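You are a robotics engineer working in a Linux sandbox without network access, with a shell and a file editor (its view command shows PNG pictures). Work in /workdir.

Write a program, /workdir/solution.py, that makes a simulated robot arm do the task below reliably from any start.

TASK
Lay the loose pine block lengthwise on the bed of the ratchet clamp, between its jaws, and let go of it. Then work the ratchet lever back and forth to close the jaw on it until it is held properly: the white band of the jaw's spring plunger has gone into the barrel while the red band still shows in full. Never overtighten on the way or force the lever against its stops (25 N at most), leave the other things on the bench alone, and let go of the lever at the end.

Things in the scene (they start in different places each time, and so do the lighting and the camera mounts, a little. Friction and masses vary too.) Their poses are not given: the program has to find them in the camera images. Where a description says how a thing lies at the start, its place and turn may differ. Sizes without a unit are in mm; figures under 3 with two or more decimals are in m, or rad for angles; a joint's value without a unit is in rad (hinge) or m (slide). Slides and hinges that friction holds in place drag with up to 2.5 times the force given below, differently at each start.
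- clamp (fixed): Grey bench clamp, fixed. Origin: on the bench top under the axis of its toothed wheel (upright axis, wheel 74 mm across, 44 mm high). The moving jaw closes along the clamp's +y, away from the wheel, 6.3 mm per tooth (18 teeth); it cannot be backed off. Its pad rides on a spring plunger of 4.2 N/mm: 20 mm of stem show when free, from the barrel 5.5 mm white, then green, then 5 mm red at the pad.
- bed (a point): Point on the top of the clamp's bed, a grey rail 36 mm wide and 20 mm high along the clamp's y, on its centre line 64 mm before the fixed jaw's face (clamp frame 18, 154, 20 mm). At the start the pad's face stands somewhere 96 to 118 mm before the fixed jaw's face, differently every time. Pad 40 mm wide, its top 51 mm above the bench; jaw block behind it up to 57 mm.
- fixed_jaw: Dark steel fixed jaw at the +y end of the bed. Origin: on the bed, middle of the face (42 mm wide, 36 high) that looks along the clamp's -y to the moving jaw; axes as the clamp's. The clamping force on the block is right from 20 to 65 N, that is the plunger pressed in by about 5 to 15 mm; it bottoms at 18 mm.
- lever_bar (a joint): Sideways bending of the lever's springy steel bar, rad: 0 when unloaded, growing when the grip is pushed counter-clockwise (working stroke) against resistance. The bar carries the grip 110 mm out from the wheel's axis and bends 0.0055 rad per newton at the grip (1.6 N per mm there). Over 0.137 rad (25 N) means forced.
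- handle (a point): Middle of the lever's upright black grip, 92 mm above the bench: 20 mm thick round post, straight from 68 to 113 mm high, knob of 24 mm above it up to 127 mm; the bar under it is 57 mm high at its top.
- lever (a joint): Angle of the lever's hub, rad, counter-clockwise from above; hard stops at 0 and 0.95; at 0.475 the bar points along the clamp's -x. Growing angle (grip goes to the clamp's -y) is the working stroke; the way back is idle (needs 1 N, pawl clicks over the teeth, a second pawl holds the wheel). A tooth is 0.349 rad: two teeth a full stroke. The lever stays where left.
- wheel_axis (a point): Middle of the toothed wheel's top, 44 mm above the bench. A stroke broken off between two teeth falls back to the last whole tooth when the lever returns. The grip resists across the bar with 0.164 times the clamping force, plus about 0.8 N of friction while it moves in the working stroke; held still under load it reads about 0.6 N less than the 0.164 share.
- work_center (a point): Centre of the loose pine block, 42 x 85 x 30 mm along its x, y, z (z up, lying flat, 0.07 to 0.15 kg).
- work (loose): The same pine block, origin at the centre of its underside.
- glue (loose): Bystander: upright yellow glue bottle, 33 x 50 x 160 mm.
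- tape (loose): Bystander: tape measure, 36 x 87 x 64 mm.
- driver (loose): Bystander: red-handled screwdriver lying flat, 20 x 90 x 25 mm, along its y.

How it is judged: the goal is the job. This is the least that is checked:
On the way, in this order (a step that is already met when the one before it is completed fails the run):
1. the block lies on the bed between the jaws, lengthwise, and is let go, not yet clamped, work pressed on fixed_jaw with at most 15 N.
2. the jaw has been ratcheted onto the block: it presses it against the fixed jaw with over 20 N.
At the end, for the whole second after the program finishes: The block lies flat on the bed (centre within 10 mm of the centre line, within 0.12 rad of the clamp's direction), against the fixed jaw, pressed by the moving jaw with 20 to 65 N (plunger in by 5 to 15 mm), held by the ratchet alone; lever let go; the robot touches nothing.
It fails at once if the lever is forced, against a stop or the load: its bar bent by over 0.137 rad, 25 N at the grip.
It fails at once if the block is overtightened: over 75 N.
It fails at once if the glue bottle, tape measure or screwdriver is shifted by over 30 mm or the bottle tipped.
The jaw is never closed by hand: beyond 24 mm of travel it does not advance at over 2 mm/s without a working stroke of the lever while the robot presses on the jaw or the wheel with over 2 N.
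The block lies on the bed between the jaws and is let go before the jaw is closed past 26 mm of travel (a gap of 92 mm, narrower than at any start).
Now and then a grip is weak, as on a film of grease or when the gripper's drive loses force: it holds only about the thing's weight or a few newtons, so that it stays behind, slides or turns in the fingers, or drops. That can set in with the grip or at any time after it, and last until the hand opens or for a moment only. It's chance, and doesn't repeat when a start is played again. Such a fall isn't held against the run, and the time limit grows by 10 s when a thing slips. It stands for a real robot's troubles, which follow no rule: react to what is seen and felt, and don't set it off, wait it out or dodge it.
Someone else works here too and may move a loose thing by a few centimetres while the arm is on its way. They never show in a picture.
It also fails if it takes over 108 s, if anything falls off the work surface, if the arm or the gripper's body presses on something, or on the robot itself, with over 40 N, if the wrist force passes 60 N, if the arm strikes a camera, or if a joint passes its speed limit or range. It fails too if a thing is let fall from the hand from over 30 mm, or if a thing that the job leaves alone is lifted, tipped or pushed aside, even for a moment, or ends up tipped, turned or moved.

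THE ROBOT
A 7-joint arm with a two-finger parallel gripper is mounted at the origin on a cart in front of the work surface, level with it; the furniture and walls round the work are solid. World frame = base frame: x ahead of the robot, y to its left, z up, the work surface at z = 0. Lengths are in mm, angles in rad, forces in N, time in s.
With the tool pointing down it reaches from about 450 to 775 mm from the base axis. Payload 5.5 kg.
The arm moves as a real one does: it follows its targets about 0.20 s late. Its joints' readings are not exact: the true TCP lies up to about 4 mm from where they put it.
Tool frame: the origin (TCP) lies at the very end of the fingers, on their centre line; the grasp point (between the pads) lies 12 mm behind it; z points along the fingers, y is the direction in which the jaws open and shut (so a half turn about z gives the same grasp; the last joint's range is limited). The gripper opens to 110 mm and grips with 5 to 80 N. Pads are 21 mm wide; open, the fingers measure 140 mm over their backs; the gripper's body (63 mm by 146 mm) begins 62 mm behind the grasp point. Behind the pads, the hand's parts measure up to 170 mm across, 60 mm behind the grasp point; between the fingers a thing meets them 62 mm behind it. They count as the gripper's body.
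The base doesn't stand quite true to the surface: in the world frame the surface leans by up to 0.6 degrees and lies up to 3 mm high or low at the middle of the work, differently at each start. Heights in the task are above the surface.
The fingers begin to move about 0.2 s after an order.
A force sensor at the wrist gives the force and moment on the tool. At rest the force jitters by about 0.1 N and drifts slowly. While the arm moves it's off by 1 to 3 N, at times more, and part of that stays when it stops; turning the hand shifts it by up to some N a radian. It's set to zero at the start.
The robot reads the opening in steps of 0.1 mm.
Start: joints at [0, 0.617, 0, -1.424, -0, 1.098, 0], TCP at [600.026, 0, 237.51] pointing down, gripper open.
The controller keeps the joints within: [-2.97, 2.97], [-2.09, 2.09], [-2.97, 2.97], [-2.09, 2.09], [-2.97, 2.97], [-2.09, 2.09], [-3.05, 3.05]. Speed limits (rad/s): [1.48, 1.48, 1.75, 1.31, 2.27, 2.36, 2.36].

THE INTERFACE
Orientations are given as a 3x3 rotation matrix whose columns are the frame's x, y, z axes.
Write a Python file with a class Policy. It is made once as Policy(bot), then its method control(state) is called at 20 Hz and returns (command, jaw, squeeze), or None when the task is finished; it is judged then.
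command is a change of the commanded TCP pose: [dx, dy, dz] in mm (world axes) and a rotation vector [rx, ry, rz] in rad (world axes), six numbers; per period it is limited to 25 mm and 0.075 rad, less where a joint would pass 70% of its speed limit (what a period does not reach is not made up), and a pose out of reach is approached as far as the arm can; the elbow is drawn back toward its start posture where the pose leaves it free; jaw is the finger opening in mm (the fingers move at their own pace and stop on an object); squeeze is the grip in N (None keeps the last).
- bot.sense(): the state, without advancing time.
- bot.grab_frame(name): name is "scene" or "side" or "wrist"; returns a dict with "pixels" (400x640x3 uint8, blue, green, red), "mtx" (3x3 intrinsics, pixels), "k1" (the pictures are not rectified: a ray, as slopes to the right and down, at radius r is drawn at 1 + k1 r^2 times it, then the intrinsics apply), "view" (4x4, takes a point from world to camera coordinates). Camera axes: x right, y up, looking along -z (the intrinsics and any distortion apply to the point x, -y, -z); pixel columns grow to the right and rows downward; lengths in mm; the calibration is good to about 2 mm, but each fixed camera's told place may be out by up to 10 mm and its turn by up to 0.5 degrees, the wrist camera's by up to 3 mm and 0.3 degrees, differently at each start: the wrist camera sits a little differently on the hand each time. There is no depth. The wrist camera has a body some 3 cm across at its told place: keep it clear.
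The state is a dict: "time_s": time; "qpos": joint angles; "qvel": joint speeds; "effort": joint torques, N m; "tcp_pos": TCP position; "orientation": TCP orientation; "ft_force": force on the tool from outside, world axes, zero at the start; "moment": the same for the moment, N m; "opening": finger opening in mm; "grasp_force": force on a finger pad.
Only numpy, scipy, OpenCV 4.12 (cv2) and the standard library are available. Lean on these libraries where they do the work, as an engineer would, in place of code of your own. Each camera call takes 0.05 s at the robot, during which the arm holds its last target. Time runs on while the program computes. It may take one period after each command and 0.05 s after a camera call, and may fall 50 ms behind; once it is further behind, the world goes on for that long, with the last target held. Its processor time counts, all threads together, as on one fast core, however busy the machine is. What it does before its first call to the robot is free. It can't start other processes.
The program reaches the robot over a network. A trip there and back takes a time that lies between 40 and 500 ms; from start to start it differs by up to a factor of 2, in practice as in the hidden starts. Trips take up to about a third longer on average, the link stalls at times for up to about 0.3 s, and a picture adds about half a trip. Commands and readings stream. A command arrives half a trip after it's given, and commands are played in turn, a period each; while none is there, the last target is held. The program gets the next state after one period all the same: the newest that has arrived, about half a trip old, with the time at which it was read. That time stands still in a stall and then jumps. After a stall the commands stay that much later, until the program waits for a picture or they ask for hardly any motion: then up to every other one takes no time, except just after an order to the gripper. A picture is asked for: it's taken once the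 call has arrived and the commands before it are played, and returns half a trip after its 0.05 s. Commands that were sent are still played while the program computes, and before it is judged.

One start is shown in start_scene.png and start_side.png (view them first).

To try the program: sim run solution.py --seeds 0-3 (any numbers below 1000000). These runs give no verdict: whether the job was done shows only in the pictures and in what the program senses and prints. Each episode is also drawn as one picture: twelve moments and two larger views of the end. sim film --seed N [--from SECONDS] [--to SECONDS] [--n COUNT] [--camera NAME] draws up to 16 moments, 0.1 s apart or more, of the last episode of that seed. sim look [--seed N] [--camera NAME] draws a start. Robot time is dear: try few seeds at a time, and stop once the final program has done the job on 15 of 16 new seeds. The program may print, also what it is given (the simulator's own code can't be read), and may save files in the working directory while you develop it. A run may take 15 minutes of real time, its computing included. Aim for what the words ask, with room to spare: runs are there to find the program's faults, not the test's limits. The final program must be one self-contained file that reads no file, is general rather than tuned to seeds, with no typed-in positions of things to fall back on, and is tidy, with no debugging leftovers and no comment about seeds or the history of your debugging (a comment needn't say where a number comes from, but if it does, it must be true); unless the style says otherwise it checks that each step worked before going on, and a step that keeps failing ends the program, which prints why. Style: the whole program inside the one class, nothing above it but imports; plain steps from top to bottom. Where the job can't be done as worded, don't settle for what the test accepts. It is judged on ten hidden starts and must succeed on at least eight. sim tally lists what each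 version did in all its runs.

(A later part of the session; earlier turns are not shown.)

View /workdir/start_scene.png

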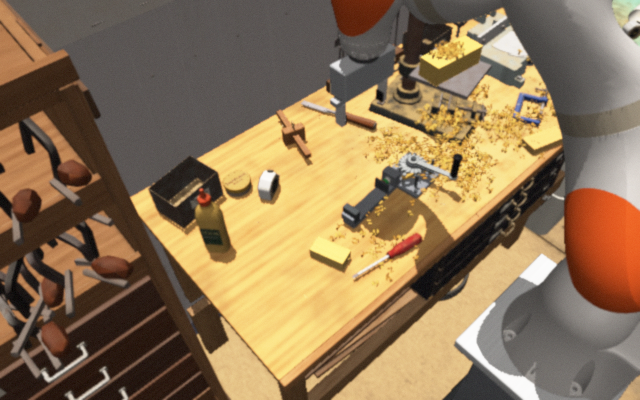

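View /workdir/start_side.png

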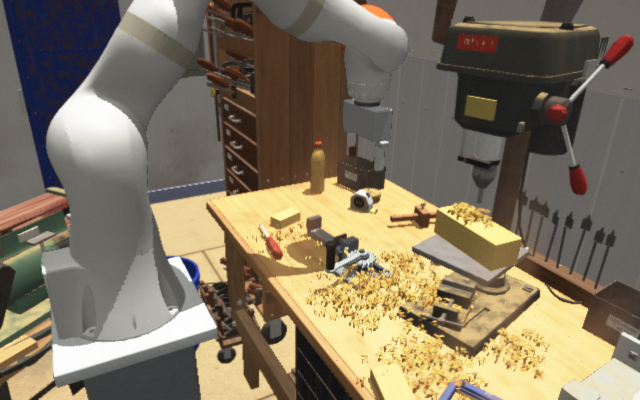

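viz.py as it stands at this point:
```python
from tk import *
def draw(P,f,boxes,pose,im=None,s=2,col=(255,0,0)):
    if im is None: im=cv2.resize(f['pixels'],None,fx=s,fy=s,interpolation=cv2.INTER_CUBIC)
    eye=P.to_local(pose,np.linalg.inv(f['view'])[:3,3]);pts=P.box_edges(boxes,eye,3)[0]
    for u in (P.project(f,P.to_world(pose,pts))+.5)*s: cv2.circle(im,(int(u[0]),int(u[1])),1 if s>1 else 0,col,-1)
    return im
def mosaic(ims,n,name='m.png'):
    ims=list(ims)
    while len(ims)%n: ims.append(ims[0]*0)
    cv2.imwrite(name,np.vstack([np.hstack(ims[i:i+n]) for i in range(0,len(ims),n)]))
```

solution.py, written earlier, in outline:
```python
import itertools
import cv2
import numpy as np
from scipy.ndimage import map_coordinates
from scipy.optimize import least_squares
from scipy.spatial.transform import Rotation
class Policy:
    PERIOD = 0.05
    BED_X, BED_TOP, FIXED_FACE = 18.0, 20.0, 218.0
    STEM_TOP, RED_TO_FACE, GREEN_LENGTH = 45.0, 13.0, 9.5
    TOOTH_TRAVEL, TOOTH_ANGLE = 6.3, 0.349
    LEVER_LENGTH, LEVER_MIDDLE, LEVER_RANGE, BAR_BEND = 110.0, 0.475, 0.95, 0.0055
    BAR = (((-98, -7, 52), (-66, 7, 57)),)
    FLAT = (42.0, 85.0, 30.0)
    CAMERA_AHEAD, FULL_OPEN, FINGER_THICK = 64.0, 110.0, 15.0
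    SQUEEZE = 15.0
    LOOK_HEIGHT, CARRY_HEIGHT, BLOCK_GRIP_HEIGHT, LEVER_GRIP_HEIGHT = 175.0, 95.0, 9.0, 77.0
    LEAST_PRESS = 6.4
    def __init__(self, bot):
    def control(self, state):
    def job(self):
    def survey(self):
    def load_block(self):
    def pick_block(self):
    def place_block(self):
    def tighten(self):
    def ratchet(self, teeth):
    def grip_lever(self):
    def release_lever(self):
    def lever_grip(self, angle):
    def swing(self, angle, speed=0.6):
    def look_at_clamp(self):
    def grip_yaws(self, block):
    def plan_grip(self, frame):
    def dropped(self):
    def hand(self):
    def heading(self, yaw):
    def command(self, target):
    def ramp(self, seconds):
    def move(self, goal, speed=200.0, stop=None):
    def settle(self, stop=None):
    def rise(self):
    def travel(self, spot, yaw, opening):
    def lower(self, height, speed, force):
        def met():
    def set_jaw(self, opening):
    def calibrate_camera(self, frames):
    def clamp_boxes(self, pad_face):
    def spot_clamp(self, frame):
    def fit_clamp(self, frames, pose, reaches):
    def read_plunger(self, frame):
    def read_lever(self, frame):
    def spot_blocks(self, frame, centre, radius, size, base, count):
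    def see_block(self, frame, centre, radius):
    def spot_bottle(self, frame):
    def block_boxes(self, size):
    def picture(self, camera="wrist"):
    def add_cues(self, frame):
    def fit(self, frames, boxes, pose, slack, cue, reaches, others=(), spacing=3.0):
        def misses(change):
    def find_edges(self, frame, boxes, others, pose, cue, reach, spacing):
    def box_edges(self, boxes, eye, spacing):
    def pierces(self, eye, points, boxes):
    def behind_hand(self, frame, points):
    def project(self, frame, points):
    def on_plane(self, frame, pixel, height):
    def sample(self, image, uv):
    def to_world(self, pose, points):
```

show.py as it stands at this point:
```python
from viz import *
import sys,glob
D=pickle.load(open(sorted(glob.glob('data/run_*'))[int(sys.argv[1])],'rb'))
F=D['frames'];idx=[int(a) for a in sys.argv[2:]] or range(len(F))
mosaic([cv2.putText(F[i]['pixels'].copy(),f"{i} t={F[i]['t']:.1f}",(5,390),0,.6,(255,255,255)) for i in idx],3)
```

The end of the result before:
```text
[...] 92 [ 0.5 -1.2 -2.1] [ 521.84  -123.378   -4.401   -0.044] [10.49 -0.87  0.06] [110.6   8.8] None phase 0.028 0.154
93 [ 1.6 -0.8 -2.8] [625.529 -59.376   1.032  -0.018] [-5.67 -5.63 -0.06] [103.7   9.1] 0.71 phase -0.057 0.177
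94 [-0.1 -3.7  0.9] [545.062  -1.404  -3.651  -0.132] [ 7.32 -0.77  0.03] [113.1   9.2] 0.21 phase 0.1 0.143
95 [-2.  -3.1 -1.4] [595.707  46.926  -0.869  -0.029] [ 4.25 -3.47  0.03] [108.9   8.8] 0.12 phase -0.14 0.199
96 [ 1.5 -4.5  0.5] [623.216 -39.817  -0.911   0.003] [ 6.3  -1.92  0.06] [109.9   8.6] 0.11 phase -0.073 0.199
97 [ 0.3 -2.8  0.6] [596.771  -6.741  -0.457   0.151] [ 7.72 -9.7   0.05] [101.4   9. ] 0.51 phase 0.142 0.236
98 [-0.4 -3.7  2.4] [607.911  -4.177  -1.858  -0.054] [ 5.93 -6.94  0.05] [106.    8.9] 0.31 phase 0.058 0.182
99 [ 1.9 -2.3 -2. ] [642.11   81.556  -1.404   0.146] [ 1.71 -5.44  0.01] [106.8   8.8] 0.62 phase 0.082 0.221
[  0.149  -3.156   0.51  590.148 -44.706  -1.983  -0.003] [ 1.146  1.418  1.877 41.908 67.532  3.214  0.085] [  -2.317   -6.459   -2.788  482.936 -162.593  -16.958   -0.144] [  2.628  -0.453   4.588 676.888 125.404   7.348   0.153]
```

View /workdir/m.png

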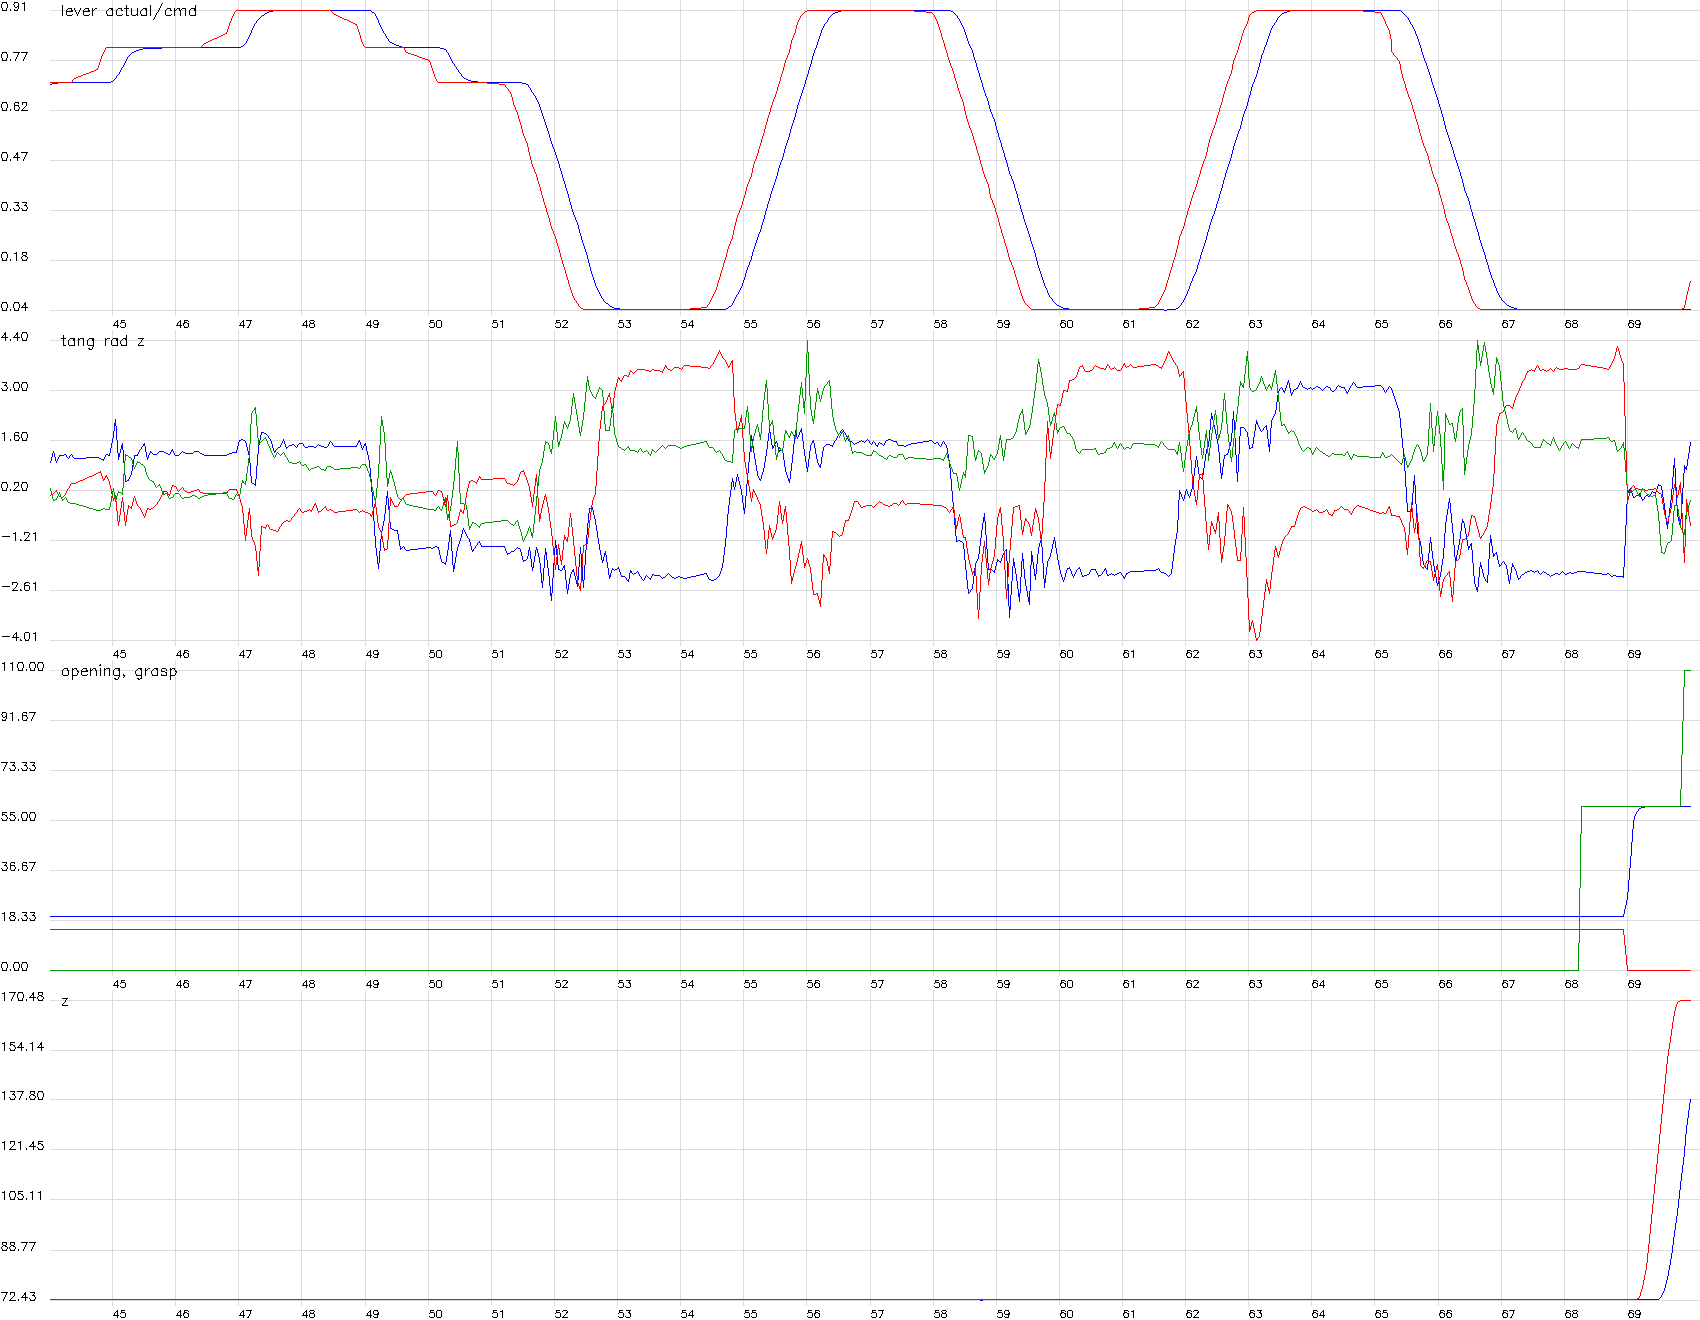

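```bash
cd /workdir; cat > t5.py <<'E'
from viz import *
from solution import Policy
import glob,sys
D=pickle.load(open(sorted(glob.glob('data/run_*'))[int(sys.argv[1])],'rb'))
P=Policy(None);P.clamp=D['clamp'];ims=[]
for i,f in enumerate(D['frames']):
    if i<2 or f['name']!='wrist':continue
    if not f['shift'].any(): f['view'][:3,3]+=D['shift']
    f=P.add_cues(f);lv=f['lever'] or 0
    a=np.r_[np.linspace(0.45,0.45+.349*4,80,endpoint=False),np.linspace(-.45-.349*4,-.45,80,endpoint=False)]+np.pi+lv-.475;z=0
    for r in (29,31,33):
        v=np.log(P.sample(f['colour'][...,1],P.project(f,P.to_world(P.clamp,np.c_[r*np.cos(a),r*np.sin(a),a*0+44]))));z+=((v-v.mean())*np.exp(18j*a)).mean()
    try: pl=np.round(P.read_plunger(f),1)
    except Exception: pl=None
    print(i,round(f['t'],1),round(lv,2),pl,round(np.angle(z)/18,3),round(abs(z),2))
    if i in [int(a) for a in sys.argv[2:]]:
        r=rect(f,P.clamp,44,(-60,50),(-50,160),4);cv2.putText(r,f"{i} {lv:.2f}",(5,20),0,.6,(255,0,0))
        for y in range(-50,160,10): cv2.line(r,((160-y)*4,30),((160-y)*4,42),(255,0,0))
        ims.append(r)
if ims:mosaic(ims,2)
E
python3 t5.py -1 6 7 16 18 19 21 23 24
```

View /workdir/m.png

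```text
2 2.8 0 [99.6  8.7] 0.054 0.15
3 6.6 0.83 None -0.159 0.14
4 9.9 0.83 None -0.016 0.07
5 15.3 0.83 [98.2  9.3] 0.066 0.1
6 24.8 0.83 [99.6  8.7] 0.058 0.15
7 34.1 0.04 [97.5  9.1] -0.058 0.28
8 36.1 0.12 [97.6  9.1] -0.038 0.35
9 37.2 0.2 [97.6  9.1] -0.012 0.26
10 38.4 0.3 [99.2  9.2] 0.06 0.2
11 39.6 0.4 [101.2   9.2] 0.167 0.17
12 40.9 0.5 [103.2   9.2] -0.081 0.15
13 43.0 0.6 [103.6   8.8] 0.013 0.19
14 44.4 0.7 None 0.1 0.23
15 46.5 0.8 None -0.138 0.24
16 48.5 0.91 None -0.035 0.26
17 49.7 0.8 None -0.087 0.28
18 50.9 0.7 None -0.104 0.29
19 54.1 0.04 [109.1   9.2] -0.102 0.3
20 57.6 0.91 None -0.036 0.28
21 61.2 0.04 [121.7   9.2] -0.106 0.28
22 64.7 0.91 None -0.054 0.23
23 68.3 0.04 [132.7   9.1] -0.114 0.28
24 71.7 0.04 [132.9   8.9] -0.111 0.3
```

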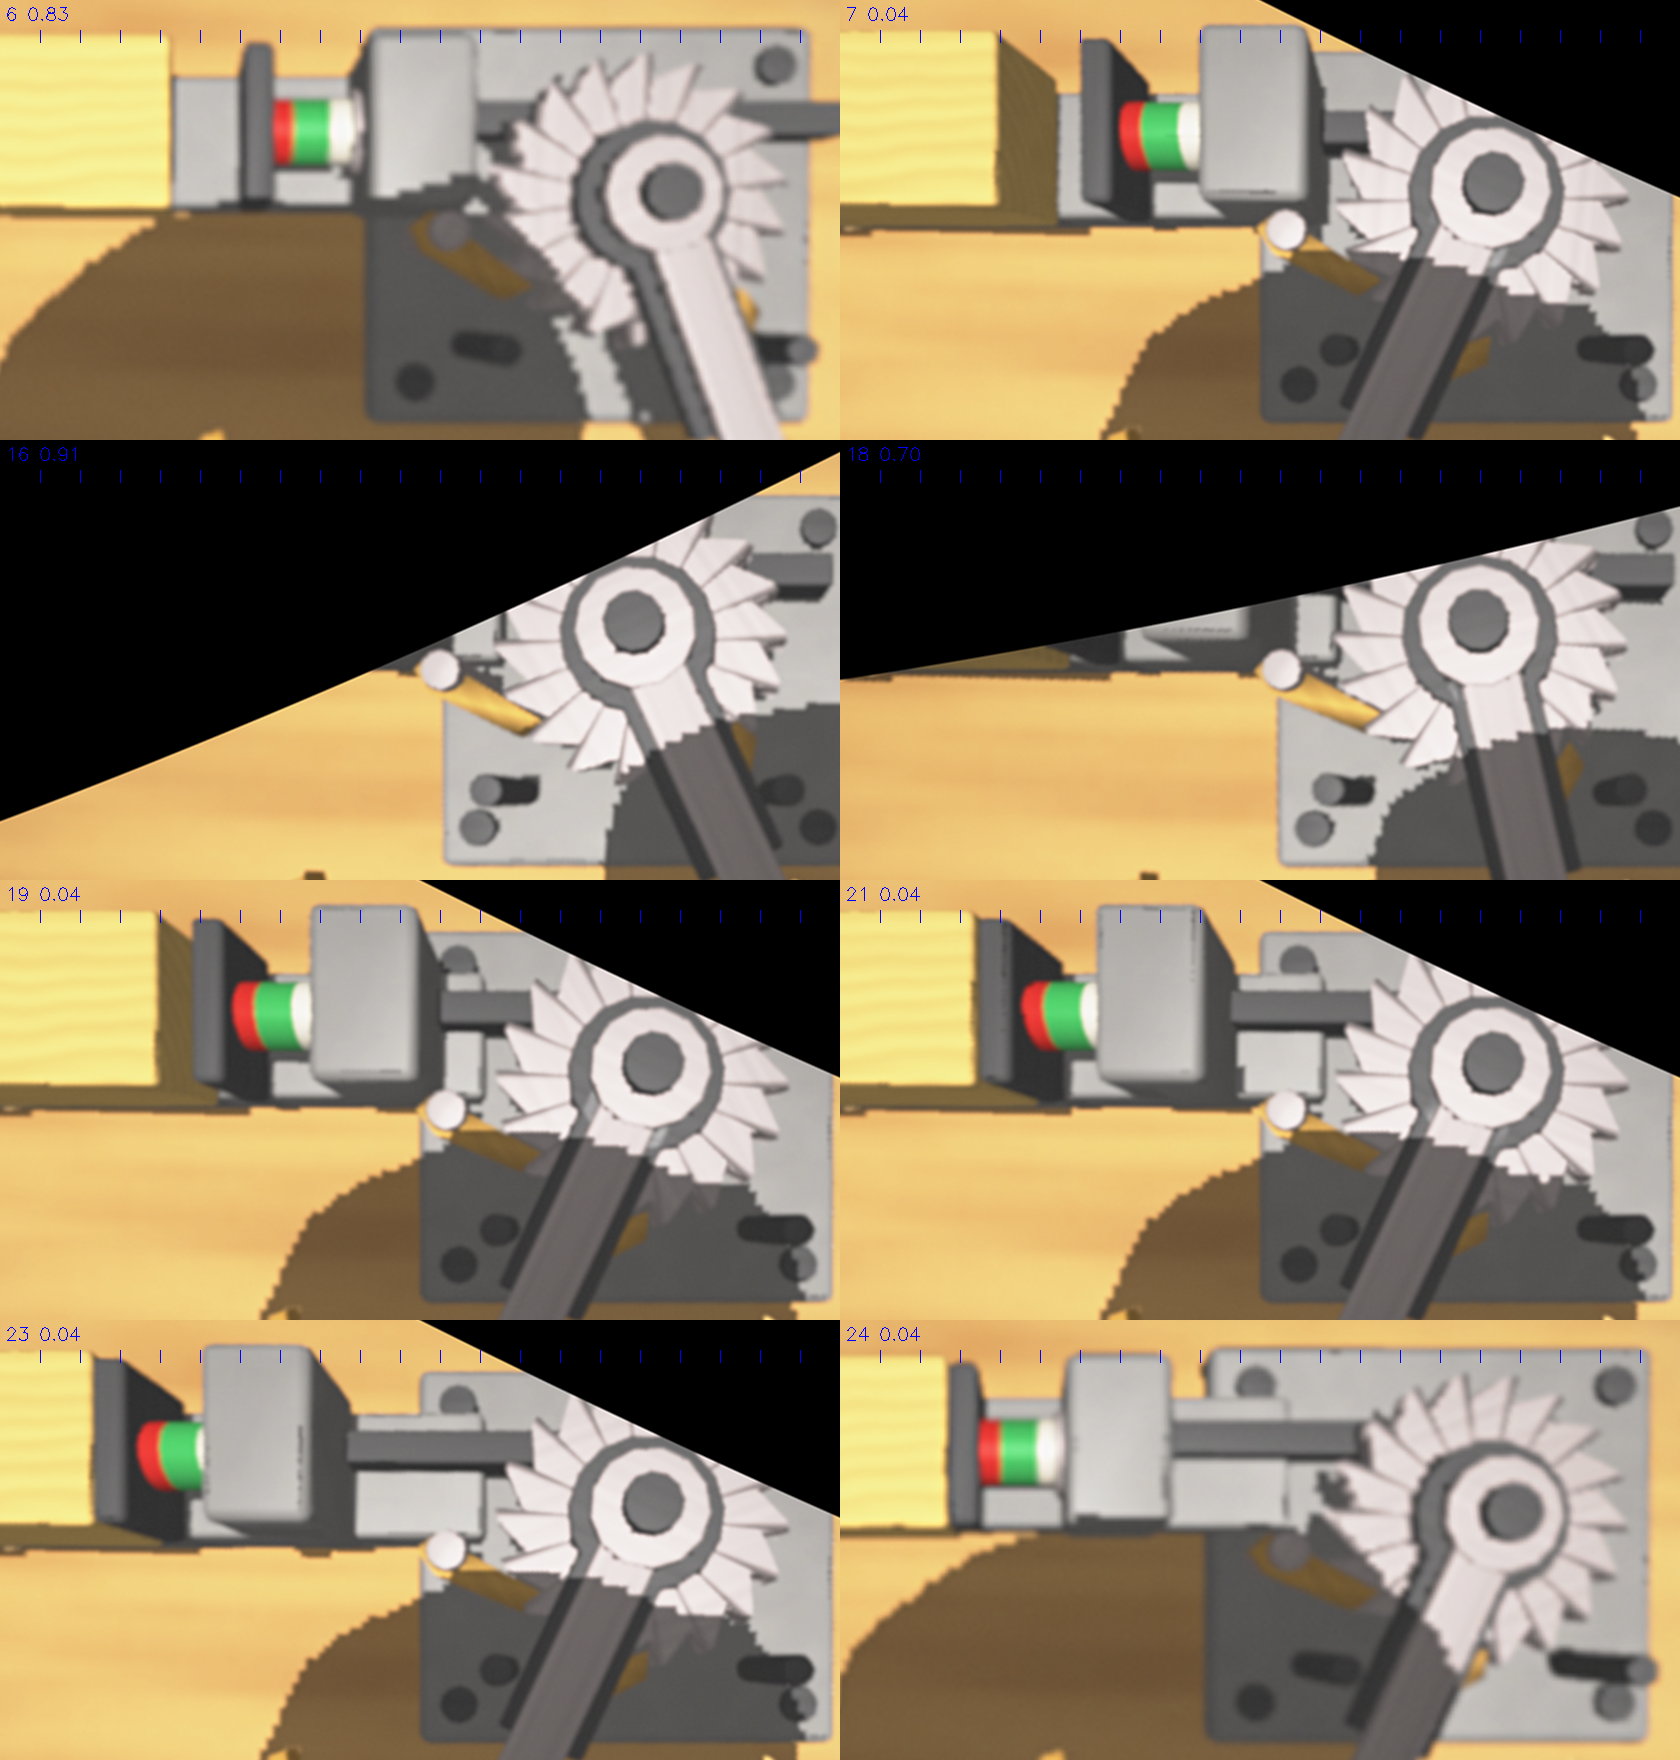

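```bash
cd /workdir; cat > t6.py <<'E'
from viz import *
from solution import Policy
F=pickle.load(open('data/probe.pkl','rb'));ref=F[2]
T=np.eye(4);T[:3]=np.c_[ref['st']['orientation'],ref['st']['tcp_pos']]
ims=[];R=[]
for s in range(4,100):
    P=Policy(None)
    f=P.add_cues(dict(ref,pixels=cv2.imread(f'looks/wrist_{s}.png'),view=ref['view'].copy(),tool=T,opening=110))
    P.calibrate_camera([f]);c0=P.spot_clamp(f);P.clamp=P.fit_clamp([f],c0,(14,8,4,2))
    r=min(np.linalg.norm(P.lever_grip(a)[:2]) for a in np.linspace(0,.95,10));R.append((round(r),s,round(np.linalg.norm(P.to_world(P.clamp,(-95,108,0))[:2]))))
    if s in (61,75,38,81,35,80): ims.append(draw(P,f,P.clamp_boxes(110),P.clamp)[150:700,400:1280])
print(sorted(R)[:30]);mosaic(ims,2)
E
python3 t6.py
```

View /workdir/m.png

```text
[(396, 75, 386), (403, 61, 404), (426, 44, 422), (426, 81, 423), (426, 92, 432), (427, 47, 462), (431, 35, 418), (431, 67, 458), (432, 38, 424), (432, 52, 460), (434, 4, 494), (434, 20, 439), (435, 94, 480), (437, 85, 456), (438, 54, 461), (440, 39, 452), (443, 40, 468), (443, 86, 444), (444, 11, 461), (447, 53, 480), (448, 6, 488), (449, 72, 468), (452, 10, 460), (452, 28, 477), (452, 60, 463), (454, 58, 499), (454, 89, 476), (455, 30, 459), (456, 90, 458), (459, 56, 462)]
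```

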